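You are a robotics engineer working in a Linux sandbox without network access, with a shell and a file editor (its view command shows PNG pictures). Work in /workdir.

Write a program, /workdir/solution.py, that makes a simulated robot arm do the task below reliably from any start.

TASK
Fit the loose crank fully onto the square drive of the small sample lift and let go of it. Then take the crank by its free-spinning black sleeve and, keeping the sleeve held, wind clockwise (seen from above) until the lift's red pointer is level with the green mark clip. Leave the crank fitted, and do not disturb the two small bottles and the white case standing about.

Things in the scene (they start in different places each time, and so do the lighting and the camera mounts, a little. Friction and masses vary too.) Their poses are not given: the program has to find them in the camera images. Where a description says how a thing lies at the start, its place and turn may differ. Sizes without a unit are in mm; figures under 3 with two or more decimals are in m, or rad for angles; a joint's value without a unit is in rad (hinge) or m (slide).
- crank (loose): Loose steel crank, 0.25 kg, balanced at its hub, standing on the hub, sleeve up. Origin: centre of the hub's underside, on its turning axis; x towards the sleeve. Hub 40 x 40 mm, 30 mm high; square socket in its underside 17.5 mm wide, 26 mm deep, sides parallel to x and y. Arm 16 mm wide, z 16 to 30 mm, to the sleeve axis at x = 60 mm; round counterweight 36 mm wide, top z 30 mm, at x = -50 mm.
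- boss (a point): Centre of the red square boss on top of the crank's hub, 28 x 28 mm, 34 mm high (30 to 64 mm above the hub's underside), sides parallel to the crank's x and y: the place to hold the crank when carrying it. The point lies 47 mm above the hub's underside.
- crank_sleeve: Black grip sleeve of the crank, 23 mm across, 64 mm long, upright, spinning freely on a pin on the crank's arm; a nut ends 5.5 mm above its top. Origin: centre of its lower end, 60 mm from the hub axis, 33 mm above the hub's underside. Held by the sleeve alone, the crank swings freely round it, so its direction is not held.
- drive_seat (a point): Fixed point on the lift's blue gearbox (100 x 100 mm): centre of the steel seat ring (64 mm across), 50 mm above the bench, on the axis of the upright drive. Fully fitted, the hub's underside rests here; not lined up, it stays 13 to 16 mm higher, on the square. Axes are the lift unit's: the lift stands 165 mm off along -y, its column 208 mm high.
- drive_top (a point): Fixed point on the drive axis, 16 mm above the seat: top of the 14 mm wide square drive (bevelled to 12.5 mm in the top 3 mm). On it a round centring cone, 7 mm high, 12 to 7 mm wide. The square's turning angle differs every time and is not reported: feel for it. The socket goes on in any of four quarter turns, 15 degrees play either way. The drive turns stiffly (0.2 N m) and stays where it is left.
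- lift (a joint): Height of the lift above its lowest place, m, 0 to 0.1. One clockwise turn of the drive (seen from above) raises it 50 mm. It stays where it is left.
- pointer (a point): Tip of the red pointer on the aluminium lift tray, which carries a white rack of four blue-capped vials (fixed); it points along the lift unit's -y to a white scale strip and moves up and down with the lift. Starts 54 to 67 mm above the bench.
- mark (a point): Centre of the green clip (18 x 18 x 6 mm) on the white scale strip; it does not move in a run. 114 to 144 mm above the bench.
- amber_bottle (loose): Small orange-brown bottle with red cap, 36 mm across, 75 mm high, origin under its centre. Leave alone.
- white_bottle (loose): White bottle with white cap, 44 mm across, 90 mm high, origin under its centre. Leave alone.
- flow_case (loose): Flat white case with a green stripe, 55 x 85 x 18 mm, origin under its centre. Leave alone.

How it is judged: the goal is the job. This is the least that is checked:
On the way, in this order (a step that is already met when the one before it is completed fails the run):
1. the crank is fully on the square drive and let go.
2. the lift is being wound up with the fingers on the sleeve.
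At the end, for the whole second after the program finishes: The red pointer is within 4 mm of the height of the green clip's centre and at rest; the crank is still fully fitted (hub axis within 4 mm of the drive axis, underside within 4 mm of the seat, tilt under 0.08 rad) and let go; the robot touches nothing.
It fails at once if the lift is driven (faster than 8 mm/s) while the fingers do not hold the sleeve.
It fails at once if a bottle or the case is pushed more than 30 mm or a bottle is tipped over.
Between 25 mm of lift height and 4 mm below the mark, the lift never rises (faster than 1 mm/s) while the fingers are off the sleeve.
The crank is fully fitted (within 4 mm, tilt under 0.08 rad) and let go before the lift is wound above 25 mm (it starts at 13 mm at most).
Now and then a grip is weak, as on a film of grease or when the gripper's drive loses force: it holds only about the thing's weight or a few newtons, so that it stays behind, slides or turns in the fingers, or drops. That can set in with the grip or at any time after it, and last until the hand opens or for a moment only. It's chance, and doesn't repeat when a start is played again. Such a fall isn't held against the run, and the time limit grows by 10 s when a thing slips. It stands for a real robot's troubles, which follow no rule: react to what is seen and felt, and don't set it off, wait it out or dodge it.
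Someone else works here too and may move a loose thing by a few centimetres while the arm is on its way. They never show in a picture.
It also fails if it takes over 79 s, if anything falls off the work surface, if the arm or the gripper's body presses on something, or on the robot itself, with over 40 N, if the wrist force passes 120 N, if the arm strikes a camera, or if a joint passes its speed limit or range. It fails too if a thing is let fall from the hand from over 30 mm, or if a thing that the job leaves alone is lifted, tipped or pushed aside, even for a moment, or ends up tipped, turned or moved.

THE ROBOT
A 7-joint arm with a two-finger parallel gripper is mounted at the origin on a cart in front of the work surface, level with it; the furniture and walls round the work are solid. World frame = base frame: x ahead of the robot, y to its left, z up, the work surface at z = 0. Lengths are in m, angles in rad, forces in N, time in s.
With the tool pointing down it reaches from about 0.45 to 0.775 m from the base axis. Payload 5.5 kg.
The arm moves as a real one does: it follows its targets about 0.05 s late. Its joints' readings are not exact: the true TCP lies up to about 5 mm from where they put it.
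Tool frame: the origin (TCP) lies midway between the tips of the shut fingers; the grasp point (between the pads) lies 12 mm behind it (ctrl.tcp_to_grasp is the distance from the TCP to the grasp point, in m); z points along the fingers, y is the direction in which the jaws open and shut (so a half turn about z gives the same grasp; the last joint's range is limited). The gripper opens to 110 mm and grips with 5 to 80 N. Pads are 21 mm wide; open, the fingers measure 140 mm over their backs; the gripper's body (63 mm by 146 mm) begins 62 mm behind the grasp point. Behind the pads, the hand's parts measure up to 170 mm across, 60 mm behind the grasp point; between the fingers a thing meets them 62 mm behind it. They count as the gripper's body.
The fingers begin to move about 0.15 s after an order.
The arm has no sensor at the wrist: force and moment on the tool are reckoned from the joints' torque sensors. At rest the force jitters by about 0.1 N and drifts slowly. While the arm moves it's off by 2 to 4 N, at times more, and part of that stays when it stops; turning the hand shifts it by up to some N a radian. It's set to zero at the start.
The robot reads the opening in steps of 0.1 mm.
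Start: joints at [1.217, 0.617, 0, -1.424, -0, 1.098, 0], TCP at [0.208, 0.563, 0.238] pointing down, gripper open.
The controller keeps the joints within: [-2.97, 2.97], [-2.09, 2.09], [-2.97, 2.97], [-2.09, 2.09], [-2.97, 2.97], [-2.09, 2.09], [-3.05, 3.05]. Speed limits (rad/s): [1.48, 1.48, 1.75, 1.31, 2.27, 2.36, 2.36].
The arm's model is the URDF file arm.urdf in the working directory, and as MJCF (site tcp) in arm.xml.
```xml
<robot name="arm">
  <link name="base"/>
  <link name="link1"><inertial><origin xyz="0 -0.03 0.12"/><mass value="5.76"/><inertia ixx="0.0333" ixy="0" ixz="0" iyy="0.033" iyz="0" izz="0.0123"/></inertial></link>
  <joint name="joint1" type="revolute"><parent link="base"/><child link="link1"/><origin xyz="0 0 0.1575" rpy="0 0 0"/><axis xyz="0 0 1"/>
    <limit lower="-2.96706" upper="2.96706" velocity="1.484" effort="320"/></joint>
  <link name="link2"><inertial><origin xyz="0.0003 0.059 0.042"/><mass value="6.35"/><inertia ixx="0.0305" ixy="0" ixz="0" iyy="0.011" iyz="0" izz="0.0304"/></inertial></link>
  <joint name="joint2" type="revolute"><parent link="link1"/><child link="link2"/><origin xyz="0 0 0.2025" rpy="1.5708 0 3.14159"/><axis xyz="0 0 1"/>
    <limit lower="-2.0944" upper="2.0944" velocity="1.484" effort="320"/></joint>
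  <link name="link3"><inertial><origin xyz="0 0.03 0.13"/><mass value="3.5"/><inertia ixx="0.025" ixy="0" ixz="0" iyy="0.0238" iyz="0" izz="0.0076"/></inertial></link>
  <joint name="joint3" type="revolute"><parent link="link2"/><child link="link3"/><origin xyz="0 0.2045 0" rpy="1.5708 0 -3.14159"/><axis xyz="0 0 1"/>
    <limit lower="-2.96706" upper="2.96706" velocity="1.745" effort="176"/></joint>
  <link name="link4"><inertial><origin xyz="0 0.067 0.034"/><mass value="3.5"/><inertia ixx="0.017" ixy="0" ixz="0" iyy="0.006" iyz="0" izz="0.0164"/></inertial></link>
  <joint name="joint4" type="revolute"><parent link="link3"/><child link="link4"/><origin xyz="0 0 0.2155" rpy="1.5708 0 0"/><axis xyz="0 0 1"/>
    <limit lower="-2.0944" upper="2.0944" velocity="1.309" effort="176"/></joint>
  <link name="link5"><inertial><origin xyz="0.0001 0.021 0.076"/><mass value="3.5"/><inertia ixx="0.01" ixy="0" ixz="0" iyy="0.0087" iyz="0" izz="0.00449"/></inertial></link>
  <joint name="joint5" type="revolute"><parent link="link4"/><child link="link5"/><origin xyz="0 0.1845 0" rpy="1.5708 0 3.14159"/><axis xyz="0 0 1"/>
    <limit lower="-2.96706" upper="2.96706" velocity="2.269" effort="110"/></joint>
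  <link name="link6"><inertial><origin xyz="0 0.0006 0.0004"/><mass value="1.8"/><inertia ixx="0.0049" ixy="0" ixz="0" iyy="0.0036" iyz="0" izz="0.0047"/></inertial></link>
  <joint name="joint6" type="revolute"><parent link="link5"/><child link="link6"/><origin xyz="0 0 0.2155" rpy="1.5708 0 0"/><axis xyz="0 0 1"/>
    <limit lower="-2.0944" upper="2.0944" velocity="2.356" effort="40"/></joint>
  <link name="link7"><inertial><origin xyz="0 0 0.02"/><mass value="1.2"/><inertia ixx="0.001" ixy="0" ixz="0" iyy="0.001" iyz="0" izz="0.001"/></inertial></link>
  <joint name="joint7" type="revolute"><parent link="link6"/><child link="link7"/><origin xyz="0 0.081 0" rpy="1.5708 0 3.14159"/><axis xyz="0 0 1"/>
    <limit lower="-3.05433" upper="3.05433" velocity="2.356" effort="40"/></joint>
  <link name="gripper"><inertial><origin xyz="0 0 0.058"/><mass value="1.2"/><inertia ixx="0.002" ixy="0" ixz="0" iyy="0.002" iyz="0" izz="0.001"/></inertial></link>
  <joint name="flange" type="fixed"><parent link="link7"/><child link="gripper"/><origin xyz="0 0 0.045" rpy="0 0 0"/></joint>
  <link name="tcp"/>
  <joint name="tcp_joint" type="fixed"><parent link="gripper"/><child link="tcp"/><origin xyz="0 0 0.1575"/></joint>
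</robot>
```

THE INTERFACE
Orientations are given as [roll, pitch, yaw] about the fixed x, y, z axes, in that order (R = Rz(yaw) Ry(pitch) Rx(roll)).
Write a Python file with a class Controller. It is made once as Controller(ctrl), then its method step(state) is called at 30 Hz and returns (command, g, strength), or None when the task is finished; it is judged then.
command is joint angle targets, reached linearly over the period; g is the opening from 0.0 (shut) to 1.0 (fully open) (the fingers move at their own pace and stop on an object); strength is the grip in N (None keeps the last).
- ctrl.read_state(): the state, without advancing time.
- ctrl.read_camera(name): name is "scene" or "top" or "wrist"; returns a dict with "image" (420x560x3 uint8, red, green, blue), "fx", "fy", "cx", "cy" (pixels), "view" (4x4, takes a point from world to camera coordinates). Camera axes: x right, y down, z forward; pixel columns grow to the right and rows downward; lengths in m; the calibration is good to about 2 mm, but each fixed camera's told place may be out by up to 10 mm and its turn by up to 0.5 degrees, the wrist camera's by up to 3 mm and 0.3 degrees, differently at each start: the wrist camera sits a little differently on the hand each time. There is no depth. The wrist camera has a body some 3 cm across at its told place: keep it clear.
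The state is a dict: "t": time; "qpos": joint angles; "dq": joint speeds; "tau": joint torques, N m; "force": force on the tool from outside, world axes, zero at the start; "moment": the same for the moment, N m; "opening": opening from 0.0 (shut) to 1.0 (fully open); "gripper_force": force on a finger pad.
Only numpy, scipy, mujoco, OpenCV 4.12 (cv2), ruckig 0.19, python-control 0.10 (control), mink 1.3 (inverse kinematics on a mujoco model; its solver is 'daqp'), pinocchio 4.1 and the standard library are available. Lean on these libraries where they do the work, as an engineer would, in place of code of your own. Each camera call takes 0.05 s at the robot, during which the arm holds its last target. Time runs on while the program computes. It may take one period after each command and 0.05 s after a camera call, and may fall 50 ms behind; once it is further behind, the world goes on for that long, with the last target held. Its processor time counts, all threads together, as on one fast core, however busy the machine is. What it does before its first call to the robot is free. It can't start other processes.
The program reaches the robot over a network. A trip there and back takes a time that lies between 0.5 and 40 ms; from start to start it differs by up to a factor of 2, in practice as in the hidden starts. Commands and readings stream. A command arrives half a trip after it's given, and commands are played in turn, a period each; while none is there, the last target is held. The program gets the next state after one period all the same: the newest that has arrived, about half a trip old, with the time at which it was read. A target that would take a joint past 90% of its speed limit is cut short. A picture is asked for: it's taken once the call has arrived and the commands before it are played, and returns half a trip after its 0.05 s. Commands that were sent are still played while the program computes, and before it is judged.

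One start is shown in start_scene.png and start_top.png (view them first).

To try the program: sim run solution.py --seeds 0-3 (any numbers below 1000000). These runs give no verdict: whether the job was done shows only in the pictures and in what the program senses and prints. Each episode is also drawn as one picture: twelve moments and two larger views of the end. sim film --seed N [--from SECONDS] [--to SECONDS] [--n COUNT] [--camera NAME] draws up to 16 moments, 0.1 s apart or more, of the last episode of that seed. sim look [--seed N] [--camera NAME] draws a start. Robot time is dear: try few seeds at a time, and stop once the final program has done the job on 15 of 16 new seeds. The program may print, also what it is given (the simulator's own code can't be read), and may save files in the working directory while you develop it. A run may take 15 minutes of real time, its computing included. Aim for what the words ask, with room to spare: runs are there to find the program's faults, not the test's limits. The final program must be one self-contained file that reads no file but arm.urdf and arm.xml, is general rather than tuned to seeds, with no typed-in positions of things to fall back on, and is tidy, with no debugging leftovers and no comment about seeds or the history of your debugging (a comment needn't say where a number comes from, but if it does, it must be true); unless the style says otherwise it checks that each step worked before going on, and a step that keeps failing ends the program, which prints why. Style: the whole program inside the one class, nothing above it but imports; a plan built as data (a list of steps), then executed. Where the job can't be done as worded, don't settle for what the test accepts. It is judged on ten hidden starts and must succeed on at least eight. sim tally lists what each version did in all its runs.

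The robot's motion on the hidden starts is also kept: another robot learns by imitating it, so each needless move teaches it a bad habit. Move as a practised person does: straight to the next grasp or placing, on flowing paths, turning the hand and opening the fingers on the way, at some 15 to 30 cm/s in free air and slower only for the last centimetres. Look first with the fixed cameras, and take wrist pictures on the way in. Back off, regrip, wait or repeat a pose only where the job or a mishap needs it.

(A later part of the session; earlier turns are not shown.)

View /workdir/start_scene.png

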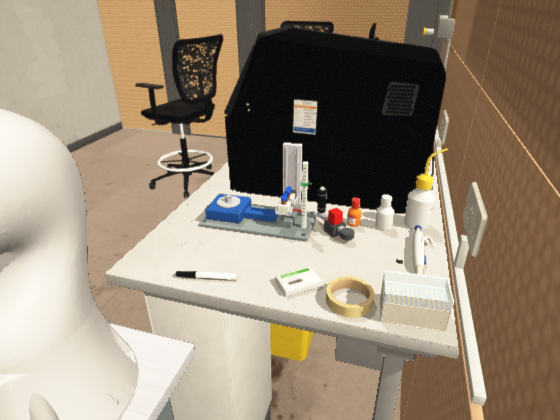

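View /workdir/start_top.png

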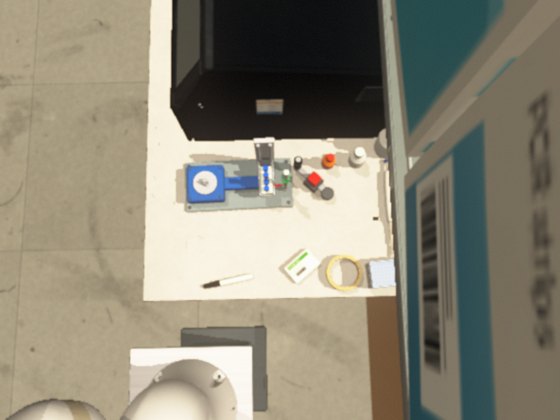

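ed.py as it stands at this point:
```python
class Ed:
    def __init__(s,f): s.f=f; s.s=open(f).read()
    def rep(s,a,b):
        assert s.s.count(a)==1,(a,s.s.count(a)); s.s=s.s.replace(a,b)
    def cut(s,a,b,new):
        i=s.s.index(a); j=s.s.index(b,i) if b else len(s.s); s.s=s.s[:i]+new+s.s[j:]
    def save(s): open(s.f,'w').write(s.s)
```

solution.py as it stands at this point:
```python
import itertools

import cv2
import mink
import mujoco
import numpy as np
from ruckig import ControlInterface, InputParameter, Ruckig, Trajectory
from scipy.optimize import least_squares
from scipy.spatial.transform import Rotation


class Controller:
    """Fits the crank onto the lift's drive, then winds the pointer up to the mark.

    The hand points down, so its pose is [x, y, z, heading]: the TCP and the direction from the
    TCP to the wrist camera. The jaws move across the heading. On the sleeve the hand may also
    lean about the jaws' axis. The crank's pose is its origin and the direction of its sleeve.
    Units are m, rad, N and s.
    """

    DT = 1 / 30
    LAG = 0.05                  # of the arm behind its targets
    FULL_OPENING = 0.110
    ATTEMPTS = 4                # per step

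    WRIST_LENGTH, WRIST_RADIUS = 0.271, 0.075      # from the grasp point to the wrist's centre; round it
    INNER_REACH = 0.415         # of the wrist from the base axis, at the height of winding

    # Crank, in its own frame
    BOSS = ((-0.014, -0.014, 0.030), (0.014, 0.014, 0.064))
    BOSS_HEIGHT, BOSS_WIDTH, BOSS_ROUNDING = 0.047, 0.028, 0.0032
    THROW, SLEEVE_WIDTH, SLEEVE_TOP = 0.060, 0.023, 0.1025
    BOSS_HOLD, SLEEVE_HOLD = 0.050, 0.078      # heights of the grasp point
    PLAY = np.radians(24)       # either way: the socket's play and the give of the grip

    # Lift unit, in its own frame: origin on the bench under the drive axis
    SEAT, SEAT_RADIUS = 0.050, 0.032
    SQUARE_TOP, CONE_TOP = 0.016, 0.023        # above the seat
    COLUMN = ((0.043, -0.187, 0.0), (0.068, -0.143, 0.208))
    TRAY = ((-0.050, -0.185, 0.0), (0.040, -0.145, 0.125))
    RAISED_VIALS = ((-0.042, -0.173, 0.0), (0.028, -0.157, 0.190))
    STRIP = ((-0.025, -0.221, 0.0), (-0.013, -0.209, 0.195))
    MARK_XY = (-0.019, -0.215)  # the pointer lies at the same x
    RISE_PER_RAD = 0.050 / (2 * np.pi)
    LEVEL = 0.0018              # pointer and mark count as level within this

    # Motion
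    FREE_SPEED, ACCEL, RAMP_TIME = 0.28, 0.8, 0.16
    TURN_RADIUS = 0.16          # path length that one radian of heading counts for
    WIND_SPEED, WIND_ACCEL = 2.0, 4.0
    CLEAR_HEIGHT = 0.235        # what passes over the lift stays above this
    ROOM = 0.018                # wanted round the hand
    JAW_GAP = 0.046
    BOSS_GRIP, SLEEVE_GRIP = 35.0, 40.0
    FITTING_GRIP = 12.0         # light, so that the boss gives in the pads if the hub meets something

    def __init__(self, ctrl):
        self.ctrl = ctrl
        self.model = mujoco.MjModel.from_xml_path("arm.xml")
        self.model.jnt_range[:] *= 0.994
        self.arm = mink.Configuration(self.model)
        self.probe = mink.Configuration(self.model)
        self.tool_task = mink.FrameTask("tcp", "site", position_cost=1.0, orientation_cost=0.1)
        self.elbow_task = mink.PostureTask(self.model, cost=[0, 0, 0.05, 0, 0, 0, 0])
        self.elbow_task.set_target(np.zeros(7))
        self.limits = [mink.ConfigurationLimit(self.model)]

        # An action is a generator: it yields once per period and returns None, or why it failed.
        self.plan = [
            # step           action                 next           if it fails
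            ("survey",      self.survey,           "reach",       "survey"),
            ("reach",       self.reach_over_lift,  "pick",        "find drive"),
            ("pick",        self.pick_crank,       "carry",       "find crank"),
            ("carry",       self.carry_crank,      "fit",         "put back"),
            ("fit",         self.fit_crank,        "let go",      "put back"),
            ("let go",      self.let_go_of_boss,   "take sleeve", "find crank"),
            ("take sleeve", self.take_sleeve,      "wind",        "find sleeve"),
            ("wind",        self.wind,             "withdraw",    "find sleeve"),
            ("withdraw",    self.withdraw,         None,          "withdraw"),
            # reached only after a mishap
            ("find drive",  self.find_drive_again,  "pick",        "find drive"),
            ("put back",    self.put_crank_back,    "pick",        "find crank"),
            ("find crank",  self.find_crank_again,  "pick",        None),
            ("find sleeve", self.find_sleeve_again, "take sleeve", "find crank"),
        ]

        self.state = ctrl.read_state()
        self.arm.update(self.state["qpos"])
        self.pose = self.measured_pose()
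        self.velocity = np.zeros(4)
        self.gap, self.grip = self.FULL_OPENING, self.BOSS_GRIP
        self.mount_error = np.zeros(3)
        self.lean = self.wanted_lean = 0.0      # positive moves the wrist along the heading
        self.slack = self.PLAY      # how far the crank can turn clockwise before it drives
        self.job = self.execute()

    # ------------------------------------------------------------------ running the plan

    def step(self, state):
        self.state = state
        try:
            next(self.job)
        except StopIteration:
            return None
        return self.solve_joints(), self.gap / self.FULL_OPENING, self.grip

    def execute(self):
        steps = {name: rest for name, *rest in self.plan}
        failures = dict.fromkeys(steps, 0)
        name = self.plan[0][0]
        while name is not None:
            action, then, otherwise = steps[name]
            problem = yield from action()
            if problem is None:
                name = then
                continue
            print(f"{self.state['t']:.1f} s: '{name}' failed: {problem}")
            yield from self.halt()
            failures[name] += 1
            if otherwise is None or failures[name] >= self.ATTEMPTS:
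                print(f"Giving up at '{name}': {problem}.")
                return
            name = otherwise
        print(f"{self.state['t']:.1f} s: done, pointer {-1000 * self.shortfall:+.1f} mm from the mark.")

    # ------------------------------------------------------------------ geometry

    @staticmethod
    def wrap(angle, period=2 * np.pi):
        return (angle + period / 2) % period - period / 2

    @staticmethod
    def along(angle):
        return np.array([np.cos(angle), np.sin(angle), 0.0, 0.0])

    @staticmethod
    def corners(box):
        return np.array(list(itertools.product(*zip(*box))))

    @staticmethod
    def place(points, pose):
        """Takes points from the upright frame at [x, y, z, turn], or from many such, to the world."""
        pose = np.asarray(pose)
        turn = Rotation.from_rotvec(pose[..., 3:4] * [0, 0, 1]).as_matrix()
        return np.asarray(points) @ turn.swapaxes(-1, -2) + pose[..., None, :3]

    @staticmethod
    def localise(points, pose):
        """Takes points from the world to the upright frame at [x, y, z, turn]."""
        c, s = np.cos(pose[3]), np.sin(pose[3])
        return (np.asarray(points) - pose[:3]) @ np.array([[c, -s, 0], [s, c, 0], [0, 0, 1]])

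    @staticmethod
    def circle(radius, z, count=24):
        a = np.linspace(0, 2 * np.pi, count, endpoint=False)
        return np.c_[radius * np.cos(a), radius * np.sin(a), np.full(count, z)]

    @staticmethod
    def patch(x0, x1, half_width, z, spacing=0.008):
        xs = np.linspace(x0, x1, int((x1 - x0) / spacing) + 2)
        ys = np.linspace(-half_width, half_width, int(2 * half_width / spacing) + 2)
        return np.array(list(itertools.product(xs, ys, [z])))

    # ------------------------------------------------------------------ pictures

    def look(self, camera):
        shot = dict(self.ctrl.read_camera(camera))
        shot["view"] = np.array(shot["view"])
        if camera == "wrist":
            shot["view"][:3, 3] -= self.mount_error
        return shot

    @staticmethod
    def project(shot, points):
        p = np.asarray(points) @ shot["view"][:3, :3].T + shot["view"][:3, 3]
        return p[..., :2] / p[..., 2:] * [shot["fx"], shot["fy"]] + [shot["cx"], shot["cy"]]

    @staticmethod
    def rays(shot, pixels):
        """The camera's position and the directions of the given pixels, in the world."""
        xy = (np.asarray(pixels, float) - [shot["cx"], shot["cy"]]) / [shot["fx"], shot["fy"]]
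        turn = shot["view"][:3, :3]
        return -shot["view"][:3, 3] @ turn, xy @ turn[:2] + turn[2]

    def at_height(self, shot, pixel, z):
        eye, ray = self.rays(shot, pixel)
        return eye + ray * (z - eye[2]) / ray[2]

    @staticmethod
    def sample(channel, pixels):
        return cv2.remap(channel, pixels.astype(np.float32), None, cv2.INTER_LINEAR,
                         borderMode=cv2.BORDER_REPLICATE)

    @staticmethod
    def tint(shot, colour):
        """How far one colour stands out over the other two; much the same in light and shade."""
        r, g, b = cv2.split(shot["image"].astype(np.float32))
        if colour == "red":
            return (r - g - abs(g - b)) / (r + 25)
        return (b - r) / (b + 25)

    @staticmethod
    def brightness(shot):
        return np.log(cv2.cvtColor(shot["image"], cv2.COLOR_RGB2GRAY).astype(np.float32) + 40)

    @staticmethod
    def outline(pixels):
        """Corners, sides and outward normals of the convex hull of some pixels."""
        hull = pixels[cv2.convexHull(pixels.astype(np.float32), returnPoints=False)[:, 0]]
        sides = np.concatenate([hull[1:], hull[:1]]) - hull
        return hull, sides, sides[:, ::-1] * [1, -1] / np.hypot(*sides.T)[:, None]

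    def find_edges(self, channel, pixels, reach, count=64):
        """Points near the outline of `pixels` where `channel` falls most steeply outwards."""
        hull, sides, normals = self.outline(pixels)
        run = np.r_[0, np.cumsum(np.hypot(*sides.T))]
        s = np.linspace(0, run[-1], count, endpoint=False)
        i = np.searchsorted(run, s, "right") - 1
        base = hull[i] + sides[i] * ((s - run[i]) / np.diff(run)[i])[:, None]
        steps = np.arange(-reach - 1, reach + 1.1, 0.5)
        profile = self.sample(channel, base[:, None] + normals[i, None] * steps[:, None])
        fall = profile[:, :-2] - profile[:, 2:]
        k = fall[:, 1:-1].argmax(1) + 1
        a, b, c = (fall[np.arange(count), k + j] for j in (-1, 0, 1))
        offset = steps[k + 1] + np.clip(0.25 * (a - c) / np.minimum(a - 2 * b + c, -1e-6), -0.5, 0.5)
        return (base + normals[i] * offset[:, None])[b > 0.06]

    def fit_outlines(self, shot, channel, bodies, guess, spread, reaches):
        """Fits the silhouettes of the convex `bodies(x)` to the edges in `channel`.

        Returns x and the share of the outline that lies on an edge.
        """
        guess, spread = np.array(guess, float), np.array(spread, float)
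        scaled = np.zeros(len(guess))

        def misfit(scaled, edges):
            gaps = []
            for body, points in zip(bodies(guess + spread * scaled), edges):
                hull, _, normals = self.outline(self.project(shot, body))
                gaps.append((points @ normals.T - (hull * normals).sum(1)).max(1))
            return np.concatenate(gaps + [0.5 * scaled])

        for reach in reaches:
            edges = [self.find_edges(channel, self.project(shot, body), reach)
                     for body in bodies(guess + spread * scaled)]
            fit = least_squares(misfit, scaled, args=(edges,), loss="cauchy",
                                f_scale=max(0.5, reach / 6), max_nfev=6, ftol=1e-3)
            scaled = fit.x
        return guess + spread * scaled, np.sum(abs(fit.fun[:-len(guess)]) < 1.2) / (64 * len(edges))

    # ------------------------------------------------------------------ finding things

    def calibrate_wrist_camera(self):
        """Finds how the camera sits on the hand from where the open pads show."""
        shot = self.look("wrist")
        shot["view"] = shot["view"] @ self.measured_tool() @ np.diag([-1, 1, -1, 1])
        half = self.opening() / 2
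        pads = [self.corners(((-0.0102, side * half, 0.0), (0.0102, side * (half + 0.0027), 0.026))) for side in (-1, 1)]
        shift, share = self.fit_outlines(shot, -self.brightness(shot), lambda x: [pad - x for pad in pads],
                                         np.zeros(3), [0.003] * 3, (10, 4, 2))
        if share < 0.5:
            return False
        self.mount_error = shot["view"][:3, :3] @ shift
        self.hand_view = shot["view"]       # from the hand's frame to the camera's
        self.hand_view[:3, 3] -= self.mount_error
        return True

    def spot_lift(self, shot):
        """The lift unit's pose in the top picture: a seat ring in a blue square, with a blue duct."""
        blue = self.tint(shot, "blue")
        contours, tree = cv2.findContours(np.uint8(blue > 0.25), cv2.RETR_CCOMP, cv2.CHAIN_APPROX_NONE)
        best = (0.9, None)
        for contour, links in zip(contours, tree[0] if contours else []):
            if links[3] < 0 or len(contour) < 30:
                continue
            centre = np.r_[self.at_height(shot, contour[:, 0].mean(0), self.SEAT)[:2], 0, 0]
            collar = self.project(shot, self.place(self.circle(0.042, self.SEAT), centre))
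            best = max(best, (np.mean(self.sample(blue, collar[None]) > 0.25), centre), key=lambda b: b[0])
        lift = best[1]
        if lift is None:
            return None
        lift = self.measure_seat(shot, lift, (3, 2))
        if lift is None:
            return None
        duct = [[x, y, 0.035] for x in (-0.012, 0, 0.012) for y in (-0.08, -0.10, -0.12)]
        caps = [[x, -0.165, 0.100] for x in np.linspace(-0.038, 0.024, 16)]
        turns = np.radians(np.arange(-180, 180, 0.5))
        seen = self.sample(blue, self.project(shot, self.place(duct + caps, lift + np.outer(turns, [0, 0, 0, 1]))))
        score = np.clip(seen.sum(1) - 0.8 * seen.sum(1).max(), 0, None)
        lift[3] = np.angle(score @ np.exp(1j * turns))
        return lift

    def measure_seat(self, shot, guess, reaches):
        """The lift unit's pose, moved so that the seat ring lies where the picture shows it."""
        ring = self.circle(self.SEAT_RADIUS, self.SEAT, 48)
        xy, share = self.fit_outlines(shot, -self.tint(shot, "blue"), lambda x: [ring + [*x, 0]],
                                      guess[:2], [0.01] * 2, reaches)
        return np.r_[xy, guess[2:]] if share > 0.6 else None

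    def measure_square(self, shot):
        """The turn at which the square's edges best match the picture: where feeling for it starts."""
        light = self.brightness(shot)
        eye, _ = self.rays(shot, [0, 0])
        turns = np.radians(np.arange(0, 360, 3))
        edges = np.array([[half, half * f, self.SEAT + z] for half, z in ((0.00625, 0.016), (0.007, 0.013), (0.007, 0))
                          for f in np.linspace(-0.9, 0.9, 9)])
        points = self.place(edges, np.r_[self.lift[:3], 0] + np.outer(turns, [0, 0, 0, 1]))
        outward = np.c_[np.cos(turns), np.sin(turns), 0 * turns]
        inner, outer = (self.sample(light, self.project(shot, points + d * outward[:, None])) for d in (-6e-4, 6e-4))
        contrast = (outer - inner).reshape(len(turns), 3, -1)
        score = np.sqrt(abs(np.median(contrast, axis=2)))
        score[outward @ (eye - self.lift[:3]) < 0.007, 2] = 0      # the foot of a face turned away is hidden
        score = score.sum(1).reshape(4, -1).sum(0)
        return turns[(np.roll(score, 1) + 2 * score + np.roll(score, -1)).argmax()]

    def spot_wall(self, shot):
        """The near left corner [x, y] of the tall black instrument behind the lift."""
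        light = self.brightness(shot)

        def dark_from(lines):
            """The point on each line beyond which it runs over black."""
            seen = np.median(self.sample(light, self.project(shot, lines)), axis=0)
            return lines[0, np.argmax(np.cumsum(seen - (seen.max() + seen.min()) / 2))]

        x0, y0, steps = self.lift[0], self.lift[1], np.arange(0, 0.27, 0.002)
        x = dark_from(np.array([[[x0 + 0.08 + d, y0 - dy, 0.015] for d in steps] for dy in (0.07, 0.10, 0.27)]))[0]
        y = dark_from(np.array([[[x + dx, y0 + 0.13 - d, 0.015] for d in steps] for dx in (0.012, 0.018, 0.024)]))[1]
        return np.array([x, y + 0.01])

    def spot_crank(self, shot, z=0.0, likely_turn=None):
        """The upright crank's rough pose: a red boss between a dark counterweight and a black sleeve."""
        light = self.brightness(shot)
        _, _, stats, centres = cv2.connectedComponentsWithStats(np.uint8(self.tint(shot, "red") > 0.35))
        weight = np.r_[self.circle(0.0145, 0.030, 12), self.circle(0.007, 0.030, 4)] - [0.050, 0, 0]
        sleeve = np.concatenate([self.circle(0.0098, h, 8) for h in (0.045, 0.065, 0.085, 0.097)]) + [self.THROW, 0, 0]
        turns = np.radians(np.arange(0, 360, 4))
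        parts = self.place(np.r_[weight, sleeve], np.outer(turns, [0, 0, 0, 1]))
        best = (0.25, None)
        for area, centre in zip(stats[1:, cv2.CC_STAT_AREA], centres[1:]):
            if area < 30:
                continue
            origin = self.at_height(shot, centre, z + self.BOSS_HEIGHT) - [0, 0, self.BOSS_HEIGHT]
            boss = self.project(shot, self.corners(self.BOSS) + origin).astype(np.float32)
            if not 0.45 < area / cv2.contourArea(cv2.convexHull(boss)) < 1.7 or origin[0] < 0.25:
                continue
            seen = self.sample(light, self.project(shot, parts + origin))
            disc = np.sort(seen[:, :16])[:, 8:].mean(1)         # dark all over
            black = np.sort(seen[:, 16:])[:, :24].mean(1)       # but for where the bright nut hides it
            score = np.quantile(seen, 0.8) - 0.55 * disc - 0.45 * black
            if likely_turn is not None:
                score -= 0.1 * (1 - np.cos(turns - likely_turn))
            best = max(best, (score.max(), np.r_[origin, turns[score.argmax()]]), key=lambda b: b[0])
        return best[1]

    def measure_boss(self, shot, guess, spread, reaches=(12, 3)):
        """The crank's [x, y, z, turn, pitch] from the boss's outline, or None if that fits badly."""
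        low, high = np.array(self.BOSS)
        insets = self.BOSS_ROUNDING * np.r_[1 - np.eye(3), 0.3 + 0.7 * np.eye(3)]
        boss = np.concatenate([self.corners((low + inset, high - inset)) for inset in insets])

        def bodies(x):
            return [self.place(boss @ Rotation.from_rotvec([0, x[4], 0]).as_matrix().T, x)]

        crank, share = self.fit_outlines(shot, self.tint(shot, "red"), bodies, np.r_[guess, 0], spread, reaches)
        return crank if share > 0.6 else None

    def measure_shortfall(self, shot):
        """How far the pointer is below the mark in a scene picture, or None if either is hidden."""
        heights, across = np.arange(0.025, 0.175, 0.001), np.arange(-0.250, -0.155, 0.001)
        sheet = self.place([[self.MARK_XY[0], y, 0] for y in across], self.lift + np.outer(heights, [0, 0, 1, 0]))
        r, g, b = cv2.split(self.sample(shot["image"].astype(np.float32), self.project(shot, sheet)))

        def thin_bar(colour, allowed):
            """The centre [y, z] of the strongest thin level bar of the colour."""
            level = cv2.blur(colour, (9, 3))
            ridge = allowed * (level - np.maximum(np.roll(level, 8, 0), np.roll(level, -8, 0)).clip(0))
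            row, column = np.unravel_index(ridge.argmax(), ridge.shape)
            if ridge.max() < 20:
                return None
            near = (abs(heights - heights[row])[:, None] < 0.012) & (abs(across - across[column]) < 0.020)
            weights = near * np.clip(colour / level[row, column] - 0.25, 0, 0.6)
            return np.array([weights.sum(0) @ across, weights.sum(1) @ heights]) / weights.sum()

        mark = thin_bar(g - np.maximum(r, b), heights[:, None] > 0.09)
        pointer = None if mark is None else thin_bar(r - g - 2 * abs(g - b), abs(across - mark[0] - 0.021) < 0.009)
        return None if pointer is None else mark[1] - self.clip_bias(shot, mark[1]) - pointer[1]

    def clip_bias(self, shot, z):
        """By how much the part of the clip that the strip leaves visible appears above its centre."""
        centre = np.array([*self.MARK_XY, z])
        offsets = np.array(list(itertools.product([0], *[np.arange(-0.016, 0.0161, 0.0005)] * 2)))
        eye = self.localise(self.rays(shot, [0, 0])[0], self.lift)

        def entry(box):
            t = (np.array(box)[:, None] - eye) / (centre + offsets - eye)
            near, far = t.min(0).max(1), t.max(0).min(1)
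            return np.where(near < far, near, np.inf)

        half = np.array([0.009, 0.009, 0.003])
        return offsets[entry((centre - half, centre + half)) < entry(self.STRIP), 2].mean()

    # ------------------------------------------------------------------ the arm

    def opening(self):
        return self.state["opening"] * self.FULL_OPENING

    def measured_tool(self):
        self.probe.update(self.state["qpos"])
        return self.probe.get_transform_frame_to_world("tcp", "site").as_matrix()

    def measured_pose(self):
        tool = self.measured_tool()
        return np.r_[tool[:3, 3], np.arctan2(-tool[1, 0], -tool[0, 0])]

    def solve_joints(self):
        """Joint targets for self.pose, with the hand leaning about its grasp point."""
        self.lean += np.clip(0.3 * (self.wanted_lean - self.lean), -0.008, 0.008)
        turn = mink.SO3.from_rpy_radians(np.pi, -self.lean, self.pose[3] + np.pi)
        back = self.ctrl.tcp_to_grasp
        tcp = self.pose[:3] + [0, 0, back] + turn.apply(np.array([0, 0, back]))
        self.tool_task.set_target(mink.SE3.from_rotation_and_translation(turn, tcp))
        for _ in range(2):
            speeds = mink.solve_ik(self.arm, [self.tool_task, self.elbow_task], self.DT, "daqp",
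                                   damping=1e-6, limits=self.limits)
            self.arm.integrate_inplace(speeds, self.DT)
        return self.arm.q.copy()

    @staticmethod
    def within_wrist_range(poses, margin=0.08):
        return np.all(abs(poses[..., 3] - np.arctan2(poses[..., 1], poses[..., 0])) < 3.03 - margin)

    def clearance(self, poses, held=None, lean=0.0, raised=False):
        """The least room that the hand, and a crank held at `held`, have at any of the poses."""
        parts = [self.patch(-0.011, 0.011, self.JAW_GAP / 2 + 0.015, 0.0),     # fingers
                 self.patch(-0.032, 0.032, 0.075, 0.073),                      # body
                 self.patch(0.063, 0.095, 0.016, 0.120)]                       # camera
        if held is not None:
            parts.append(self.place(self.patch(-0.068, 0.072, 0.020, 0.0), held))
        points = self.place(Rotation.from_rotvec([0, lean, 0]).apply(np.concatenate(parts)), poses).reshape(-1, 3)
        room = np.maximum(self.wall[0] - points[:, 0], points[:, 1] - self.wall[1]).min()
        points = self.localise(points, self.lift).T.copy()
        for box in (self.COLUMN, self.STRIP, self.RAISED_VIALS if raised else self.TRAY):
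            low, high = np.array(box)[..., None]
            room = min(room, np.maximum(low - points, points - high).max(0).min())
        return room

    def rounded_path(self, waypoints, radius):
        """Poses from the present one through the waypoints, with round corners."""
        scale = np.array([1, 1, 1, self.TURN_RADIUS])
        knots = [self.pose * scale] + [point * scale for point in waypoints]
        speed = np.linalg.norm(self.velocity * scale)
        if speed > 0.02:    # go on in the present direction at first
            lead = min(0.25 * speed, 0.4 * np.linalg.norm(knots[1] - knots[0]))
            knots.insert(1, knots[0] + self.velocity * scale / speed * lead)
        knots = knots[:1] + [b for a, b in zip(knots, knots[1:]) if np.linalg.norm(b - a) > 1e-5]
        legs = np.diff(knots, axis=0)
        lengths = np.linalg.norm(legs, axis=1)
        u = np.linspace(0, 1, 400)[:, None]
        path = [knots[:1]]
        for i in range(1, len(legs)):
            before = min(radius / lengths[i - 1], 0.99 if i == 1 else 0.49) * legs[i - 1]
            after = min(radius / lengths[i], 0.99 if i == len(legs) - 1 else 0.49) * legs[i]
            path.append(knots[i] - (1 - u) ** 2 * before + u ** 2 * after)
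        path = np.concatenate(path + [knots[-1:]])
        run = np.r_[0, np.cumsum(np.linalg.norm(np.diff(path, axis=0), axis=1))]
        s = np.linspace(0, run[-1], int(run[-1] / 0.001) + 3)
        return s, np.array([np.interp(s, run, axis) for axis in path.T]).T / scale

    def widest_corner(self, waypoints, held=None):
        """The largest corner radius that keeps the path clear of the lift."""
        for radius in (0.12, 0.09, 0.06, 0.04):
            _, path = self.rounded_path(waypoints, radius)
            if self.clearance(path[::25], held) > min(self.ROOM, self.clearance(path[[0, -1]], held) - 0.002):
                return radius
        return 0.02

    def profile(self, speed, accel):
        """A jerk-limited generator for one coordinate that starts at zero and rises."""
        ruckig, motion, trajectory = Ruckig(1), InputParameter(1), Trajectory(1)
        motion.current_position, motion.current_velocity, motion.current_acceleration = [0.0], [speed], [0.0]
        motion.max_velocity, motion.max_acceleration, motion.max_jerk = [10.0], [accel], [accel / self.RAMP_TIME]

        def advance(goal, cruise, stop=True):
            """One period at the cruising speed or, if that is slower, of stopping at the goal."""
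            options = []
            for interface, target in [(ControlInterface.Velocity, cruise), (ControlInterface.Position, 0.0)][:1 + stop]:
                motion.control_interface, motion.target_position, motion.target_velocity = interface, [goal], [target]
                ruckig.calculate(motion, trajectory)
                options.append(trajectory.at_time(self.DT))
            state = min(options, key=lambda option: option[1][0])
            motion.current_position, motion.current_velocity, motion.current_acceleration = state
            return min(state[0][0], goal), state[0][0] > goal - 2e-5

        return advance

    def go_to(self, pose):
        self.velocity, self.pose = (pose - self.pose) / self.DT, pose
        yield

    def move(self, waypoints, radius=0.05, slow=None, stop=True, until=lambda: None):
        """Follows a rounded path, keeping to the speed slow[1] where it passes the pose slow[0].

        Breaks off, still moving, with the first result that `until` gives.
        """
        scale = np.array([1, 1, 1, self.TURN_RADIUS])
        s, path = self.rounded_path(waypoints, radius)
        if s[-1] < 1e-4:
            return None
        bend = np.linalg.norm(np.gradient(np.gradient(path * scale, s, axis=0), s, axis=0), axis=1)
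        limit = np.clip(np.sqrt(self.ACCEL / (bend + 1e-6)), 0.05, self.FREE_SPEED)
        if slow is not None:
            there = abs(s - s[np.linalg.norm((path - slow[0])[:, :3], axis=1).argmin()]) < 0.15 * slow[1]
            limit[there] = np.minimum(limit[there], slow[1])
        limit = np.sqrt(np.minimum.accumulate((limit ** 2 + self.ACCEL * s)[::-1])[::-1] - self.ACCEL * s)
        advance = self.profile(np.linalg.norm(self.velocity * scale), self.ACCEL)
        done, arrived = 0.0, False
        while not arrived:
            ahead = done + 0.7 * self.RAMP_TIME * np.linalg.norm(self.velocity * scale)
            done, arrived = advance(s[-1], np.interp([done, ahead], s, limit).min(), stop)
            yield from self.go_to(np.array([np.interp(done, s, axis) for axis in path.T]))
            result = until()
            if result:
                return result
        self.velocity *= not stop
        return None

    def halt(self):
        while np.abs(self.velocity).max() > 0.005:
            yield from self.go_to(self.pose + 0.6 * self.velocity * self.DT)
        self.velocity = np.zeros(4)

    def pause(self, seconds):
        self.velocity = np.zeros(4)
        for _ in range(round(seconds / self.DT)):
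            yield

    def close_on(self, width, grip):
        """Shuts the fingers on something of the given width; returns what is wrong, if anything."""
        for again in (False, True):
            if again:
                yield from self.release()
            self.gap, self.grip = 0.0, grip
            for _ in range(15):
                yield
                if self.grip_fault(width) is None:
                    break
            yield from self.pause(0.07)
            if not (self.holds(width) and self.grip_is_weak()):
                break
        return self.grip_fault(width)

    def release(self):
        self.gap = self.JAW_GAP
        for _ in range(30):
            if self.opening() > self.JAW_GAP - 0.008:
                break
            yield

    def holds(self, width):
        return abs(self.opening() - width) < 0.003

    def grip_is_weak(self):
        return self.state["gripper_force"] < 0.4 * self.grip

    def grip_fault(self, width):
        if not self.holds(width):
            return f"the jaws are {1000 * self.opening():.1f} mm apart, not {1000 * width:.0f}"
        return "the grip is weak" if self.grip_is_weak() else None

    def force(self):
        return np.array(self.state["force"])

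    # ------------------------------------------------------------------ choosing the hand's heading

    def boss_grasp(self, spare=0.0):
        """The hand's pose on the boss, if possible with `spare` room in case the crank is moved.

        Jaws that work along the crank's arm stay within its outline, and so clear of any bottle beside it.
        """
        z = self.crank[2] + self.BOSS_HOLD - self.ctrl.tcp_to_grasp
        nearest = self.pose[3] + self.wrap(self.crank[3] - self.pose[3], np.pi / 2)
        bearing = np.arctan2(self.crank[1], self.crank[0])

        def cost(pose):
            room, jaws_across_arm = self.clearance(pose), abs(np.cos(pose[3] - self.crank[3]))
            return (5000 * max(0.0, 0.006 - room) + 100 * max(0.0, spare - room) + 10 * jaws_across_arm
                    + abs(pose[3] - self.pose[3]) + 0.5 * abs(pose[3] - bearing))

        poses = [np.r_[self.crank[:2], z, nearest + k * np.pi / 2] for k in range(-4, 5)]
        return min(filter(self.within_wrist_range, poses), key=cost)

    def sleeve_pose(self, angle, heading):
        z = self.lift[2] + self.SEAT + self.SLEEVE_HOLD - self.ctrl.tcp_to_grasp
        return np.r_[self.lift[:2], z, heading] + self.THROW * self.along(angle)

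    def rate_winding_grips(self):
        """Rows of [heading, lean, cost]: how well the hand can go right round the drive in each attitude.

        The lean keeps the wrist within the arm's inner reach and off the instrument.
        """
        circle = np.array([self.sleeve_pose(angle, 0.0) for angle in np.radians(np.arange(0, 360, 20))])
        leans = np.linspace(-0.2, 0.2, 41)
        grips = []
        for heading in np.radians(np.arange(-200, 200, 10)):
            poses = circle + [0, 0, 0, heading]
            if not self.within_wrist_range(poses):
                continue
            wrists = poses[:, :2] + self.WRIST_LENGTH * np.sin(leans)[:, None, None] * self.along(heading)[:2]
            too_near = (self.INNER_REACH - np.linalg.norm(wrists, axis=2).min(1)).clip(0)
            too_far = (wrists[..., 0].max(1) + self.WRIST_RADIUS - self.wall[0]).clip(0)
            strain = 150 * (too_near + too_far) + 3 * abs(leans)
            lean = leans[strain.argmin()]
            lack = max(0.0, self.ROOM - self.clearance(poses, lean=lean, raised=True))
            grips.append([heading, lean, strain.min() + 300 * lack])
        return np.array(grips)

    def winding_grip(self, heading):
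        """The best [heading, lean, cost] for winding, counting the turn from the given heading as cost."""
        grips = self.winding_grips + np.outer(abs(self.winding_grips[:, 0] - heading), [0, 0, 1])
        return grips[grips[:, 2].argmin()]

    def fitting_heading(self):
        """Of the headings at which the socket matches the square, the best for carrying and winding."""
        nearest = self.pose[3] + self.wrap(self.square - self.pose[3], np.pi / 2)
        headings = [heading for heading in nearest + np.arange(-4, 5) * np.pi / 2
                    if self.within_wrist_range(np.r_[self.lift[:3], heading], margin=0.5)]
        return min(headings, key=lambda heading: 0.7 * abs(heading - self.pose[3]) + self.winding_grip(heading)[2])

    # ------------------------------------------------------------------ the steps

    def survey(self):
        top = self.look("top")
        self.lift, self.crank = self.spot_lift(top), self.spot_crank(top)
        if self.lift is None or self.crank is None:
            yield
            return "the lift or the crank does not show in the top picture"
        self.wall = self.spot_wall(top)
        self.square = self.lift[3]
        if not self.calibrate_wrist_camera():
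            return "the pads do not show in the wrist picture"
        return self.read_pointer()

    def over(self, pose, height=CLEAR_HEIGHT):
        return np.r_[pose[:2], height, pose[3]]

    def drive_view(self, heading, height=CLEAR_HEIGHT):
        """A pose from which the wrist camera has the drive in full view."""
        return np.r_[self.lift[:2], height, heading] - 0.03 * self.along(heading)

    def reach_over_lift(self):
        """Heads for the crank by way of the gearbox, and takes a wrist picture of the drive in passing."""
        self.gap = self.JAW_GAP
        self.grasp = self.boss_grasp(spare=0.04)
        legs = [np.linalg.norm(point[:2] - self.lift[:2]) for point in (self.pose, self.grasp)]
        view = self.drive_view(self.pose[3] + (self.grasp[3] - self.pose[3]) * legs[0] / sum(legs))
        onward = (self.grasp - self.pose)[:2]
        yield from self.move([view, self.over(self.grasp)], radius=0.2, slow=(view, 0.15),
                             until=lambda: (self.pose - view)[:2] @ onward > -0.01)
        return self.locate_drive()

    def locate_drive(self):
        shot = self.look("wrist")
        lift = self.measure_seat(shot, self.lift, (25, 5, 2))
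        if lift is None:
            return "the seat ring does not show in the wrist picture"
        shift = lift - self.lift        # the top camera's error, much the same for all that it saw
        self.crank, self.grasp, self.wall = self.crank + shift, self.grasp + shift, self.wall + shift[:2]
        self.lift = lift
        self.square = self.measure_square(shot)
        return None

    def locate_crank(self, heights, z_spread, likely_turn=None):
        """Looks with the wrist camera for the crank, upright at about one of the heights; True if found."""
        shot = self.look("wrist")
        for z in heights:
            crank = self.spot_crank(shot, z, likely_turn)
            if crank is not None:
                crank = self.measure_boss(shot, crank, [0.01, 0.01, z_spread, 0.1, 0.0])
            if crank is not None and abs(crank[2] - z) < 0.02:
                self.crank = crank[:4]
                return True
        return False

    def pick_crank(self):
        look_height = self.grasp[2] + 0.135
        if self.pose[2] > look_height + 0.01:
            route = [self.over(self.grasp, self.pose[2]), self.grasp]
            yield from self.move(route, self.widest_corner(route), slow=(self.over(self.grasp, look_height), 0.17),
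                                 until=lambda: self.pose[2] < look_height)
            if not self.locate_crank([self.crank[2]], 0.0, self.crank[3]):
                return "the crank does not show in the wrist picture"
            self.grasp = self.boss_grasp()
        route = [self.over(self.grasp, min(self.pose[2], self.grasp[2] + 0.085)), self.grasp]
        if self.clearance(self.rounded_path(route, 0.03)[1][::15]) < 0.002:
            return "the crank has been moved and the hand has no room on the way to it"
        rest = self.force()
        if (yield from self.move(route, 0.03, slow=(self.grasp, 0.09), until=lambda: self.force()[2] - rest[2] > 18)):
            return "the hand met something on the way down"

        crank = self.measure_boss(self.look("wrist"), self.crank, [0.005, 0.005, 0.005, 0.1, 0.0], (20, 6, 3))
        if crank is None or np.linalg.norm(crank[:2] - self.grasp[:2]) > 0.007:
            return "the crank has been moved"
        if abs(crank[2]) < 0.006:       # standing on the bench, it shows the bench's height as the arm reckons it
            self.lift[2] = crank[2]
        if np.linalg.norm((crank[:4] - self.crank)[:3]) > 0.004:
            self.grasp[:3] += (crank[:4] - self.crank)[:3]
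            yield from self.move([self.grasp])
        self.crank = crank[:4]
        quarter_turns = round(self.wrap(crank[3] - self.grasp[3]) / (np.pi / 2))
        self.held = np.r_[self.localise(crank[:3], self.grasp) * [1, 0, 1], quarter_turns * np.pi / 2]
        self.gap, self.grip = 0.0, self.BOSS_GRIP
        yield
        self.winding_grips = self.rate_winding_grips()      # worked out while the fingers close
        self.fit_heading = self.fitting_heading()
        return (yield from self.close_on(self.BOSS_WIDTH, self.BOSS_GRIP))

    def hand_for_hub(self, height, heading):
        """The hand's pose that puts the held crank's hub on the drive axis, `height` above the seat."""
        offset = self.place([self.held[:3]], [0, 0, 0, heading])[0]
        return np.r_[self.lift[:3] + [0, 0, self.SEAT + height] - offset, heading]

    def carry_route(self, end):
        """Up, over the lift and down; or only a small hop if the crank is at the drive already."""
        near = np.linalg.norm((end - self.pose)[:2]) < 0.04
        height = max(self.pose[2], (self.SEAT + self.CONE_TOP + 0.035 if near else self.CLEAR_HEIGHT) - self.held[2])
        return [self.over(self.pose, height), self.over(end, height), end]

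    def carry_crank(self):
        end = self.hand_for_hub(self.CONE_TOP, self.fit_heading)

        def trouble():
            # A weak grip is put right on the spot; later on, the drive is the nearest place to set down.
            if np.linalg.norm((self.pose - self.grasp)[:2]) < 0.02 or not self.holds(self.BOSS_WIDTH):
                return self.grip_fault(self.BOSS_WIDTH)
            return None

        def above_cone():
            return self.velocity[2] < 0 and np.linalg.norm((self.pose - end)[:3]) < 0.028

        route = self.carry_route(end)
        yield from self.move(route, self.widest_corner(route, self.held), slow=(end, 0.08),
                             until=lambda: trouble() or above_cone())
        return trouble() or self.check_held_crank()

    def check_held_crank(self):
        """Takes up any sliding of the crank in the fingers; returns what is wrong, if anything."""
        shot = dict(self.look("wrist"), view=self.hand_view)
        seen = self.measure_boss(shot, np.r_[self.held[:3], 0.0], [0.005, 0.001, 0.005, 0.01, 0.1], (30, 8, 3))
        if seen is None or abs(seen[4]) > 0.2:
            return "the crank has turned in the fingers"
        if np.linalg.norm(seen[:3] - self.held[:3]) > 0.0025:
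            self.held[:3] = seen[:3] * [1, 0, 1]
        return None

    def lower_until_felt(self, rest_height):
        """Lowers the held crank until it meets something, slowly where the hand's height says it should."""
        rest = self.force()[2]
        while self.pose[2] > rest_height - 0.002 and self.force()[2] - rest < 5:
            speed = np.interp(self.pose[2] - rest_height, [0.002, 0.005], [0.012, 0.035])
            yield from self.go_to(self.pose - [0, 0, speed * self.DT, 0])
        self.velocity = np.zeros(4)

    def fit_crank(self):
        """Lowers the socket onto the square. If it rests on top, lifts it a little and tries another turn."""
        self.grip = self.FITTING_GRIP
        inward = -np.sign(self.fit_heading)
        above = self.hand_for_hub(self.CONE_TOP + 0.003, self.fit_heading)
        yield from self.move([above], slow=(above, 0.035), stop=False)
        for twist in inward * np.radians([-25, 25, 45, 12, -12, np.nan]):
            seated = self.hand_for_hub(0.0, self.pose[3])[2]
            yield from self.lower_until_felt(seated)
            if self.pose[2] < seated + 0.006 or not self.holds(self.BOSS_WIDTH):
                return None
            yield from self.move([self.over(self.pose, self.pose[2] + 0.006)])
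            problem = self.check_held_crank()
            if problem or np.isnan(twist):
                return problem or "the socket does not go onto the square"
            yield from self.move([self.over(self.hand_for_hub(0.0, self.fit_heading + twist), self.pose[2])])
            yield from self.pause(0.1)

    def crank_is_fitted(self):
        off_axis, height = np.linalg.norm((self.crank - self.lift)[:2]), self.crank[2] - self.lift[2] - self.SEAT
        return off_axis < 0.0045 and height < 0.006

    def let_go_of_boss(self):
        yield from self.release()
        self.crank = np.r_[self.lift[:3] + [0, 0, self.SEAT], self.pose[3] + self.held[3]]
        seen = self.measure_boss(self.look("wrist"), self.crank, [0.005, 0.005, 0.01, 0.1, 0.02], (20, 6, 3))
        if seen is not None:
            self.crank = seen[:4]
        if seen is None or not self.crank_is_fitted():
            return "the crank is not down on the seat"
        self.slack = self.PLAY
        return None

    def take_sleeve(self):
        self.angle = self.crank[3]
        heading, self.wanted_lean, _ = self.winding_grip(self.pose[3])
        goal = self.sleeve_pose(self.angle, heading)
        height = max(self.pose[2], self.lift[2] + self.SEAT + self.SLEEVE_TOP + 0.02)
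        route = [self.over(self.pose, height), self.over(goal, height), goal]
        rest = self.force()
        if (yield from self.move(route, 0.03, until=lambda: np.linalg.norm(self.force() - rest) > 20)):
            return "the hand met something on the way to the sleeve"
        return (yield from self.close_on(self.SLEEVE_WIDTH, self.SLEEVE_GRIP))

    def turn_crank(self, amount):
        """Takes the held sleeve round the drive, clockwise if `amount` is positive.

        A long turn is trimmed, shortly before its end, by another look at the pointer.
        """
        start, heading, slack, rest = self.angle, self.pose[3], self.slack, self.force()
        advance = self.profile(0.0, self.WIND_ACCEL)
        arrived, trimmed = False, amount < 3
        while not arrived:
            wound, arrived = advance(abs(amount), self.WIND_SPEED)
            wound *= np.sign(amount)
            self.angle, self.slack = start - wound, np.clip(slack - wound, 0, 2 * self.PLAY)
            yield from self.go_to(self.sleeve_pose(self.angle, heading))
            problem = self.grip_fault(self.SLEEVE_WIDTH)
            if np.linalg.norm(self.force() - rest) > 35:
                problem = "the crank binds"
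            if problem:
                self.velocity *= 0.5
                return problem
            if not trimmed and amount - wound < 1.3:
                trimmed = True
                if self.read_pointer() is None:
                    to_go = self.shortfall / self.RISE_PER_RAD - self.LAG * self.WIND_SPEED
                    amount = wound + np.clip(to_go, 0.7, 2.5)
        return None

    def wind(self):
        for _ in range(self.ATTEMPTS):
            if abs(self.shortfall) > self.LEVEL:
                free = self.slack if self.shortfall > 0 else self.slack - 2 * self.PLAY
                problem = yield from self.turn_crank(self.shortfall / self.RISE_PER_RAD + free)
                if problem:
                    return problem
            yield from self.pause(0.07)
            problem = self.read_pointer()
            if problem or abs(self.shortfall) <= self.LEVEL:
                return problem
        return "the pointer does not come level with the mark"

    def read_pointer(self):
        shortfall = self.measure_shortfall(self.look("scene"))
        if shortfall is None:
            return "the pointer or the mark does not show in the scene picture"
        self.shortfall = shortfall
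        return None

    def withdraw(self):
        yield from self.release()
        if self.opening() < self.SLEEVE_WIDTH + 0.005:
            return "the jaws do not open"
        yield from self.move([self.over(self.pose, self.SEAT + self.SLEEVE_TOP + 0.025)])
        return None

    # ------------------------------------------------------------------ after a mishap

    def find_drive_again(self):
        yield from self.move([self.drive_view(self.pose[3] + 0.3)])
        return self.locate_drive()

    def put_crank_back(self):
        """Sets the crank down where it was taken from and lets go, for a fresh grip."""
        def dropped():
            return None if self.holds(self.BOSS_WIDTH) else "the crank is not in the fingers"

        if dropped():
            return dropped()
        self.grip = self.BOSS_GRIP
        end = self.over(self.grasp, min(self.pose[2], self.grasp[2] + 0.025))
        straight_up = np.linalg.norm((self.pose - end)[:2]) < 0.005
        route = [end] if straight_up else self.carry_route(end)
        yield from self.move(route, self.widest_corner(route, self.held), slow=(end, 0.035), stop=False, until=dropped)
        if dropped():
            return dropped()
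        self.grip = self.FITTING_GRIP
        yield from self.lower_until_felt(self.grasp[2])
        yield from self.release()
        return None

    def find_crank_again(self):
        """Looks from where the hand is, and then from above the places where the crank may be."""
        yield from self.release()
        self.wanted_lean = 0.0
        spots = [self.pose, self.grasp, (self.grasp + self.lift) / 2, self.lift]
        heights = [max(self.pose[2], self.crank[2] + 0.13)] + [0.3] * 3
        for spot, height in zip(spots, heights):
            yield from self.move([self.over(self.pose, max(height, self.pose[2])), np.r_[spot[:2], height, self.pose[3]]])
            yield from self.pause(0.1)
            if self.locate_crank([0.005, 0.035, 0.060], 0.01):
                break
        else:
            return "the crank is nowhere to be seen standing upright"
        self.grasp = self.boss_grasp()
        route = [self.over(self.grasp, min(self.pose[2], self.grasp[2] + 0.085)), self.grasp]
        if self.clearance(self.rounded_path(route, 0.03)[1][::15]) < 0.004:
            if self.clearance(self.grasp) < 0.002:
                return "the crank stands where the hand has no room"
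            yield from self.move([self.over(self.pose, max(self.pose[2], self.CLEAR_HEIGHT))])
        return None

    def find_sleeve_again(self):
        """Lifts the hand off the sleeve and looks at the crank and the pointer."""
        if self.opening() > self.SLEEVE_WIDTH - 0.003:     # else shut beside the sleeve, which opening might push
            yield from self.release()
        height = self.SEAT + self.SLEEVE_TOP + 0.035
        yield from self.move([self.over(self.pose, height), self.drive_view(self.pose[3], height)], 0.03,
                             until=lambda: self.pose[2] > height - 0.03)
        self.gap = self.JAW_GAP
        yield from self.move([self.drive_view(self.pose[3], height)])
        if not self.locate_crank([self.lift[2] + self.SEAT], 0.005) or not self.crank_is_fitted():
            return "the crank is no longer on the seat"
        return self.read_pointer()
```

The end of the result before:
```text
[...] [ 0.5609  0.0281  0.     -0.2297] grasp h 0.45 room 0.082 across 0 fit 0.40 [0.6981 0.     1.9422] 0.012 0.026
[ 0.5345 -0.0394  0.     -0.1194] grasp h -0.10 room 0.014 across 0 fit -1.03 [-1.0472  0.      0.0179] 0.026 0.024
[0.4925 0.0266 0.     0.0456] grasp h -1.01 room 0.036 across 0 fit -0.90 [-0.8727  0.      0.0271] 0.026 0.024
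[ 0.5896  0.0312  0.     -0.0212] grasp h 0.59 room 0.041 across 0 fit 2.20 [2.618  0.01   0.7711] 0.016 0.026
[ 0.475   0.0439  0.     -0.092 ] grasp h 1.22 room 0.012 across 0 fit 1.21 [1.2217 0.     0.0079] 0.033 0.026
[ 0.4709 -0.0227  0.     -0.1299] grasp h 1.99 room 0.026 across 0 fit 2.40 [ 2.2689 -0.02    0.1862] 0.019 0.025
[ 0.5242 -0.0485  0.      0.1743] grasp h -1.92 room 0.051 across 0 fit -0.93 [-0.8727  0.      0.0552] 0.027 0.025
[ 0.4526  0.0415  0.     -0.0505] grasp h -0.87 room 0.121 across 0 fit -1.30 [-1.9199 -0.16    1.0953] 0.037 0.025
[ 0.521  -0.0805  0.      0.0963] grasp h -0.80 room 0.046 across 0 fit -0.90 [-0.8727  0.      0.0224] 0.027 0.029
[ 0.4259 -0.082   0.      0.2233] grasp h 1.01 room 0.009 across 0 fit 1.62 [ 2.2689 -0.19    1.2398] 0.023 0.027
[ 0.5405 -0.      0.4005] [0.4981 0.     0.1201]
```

```bash
cd /workdir; python - <<'E'
from ed import Ed
e=Ed('solution.py');rep=e.rep
rep("strain.min() + 300 * lack])","strain.min() + 150 * lack + 40000 * lack ** 2])")
e.save()
E
python mkdev.py && for s in 35-36 23 25 32-33 14; do sim run dev.py --seeds $s | grep -v -e drawn -e '^[0-9] run'; done
```

```text
seed 35: ran (19.14 s)
  peaks (forces smoothed over 0.04 s; joint_speed as a share of its limit): {'wrist_N': 19.82, 'joint_speed': 0.68}; upsets: ['crank was moved 22 mm at 3.5 s']
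  printed:
    17.8 s: done, pointer +0.2 mm from the mark.
    d/r2219_5049.pkl survey@0.0 [57.9] reach@0.0 pick@3.1 carry@5.8 fit@8.4 let go@9.8 {tw 0 [-0.1  0.2 49.6]} take sleeve@10.1 wind@12.1 [12.8] [-0.2] withdraw@16.8 lift [ 0.425 -0.085  0.001  0.223] sq 9 wall [0.709 0.027] h 2.27 lean -0.20 held [ 0.001 -0.    -0.036  1.571]
    {'reach': 5, 'pick': 7, 'carry': 8, 'fit': 4, 'let go': 22, 'take sleeve': 5, 'wind': 15, 'withdraw': 5} maxcpu 0.062 minroom 0.005 weak []
seed 36: ran (20.16 s)
  peaks (forces smoothed over 0.04 s; joint_speed as a share of its limit): {'wrist_N': 22.66, 'joint_speed': 0.46}
  printed:
    18.9 s: done, pointer +0.4 mm from the mark.
    d/r2291_5005.pkl survey@0.0 [65.8] reach@0.0 pick@2.7 carry@6.0 fit@9.0 let go@10.4 {tw 0 [-0.2  0.3 49.1]} take sleeve@10.7 wind@12.6 [12.1] [-0.4] withdraw@17.8 lift [ 0.458  0.043  0.001 -0.051] sq 24 wall [0.71  0.025] h -0.87 lean 0.10 held [ 0.    -0.    -0.036 -1.571]
    {'reach': 5, 'pick': 8, 'carry': 7, 'fit': 5, 'let go': 24, 'take sleeve': 5, 'wind': 13, 'withdraw': 11} maxcpu 0.068 minroom 0.018 weak []
seed 23: ran (21.65 s)
  peaks (forces smoothed over 0.04 s; joint_speed as a share of its limit): {'wrist_N': 21.06, 'joint_speed': 0.75}; upsets: ['crank was moved 27 mm at 3.9 s']
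  printed:
    20.3 s: done, pointer +0.6 mm from the mark.
    d/r2508_4924.pkl survey@0.0 [74.9] reach@0.0 pick@3.1 carry@6.1 fit@9.1 let go@10.5 {tw 0 [ 0.3 -0.1 50. ]} take sleeve@10.8 wind@13.5 [11.7] [-0.6] withdraw@19.3 lift [ 0.577 -0.041  0.001 -0.133] sq 27 wall [0.707 0.019] h -2.79 lean 0.02 held [ 0.001 -0.    -0.036  1.571]
    {'reach': 4, 'pick': 7, 'carry': 8, 'fit': 8, 'let go': 27, 'take sleeve': 11, 'wind': 24, 'withdraw': 20} maxcpu 0.070 minroom 0.009 weak []
seed 25: ran (20.48 s)
  peaks (forces smoothed over 0.04 s; joint_speed as a share of its limit): {'wrist_N': 23.8, 'joint_speed': 0.68}
  printed:
    19.2 s: done, pointer +0.1 mm from the mark.
    d/r2418_4822.pkl survey@0.0 [65.3] reach@0.0 pick@2.9 carry@5.9 fit@9.0 let go@10.4 {tw 0 [ 0.3 -0.  50. ]} take sleeve@10.7 wind@12.9 [12.7] [-0.1] withdraw@18.1 lift [ 0.564  0.01   0.002 -0.068] sq 87 wall [0.708 0.024] h 2.44 lean 0.00 held [ 0.001 -0.    -0.036 -1.571]
    {'reach': 5, 'pick': 9, 'carry': 5, 'fit': 5, 'let go': 27, 'take sleeve': 5, 'wind': 19, 'withdraw': 6} maxcpu 0.053 minroom 0.012 weak []
seed 32: ran (19.81 s)
  peaks (forces smoothed over 0.04 s; joint_speed as a share of its limit): {'wrist_N': 21.54, 'joint_speed': 0.45}
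  printed:
    18.5 s: done, pointer +0.7 mm from the mark.
    d/r2061_5108.pkl survey@0.0 [80.9] reach@0.0 pick@2.7 carry@5.5 fit@8.1 let go@9.3 {tw 0 [-0.5  1.  50.8]} take sleeve@9.6 wind@11.4 [11.3] [-0.7] withdraw@17.4 lift [ 0.472  0.021 -0.001 -0.092] sq 24 wall [0.71  0.021] h 2.09 lean -0.02 held [-0.001 -0.    -0.036 -1.571]
    {'reach': 4, 'pick': 7, 'carry': 7, 'fit': 3, 'let go': 25, 'take sleeve': 4, 'wind': 19, 'withdraw': 8} maxcpu 0.057 minroom 0.010 weak []
seed 33: ran (19.23 s)
  peaks (forces smoothed over 0.04 s; joint_speed as a share of its limit): {'wrist_N': 21.88, 'joint_speed': 0.57}; upsets: ['crank was moved 18 mm at 4.1 s']
  printed:
    17.9 s: done, pointer +0.8 mm from the mark.
    d/r2538_5062.pkl survey@0.0 [62.9] reach@0.0 pick@3.0 carry@5.8 fit@8.3 let go@9.8 {tw 0 [-0.4  0.2 49.8]} take sleeve@10.1 wind@11.9 [11.9] [-0.8] withdraw@16.9 lift [ 0.469 -0.027  0.001 -0.13 ] sq 30 wall [0.709 0.021] h 2.09 lean -0.04 held [-0.    -0.    -0.037 -1.571]
    {'reach': 4, 'pick': 8, 'carry': 7, 'fit': 4, 'let go': 24, 'take sleeve': 5, 'wind': 12, 'withdraw': 5} maxcpu 0.047 minroom 0.008 weak []
seed 14: ran (19.62 s)
  peaks (forces smoothed over 0.04 s; joint_speed as a share of its limit): {'wrist_N': 22.77, 'joint_speed': 0.38}
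  printed:
    18.3 s: done, pointer +0.3 mm from the mark.
    d/r2063_5164.pkl survey@0.0 [68.0] reach@0.0 pick@2.8 carry@5.8 fit@8.5 let go@10.0 {tw 0 [ 0.3 -0.  49.9]} take sleeve@10.2 wind@12.0 [12.2] [-0.3] withdraw@17.2 lift [0.54  0.032 0.001 0.18 ] sq 45 wall [0.71  0.024] h -0.87 lean 0.00 held [ 0.     0.    -0.036  1.571]
    {'reach': 4, 'pick': 9, 'carry': 8, 'fit': 4, 'let go': 24, 'take sleeve': 12, 'wind': 14, 'withdraw': 8} maxcpu 0.050 minroom 0.023 weak []
```

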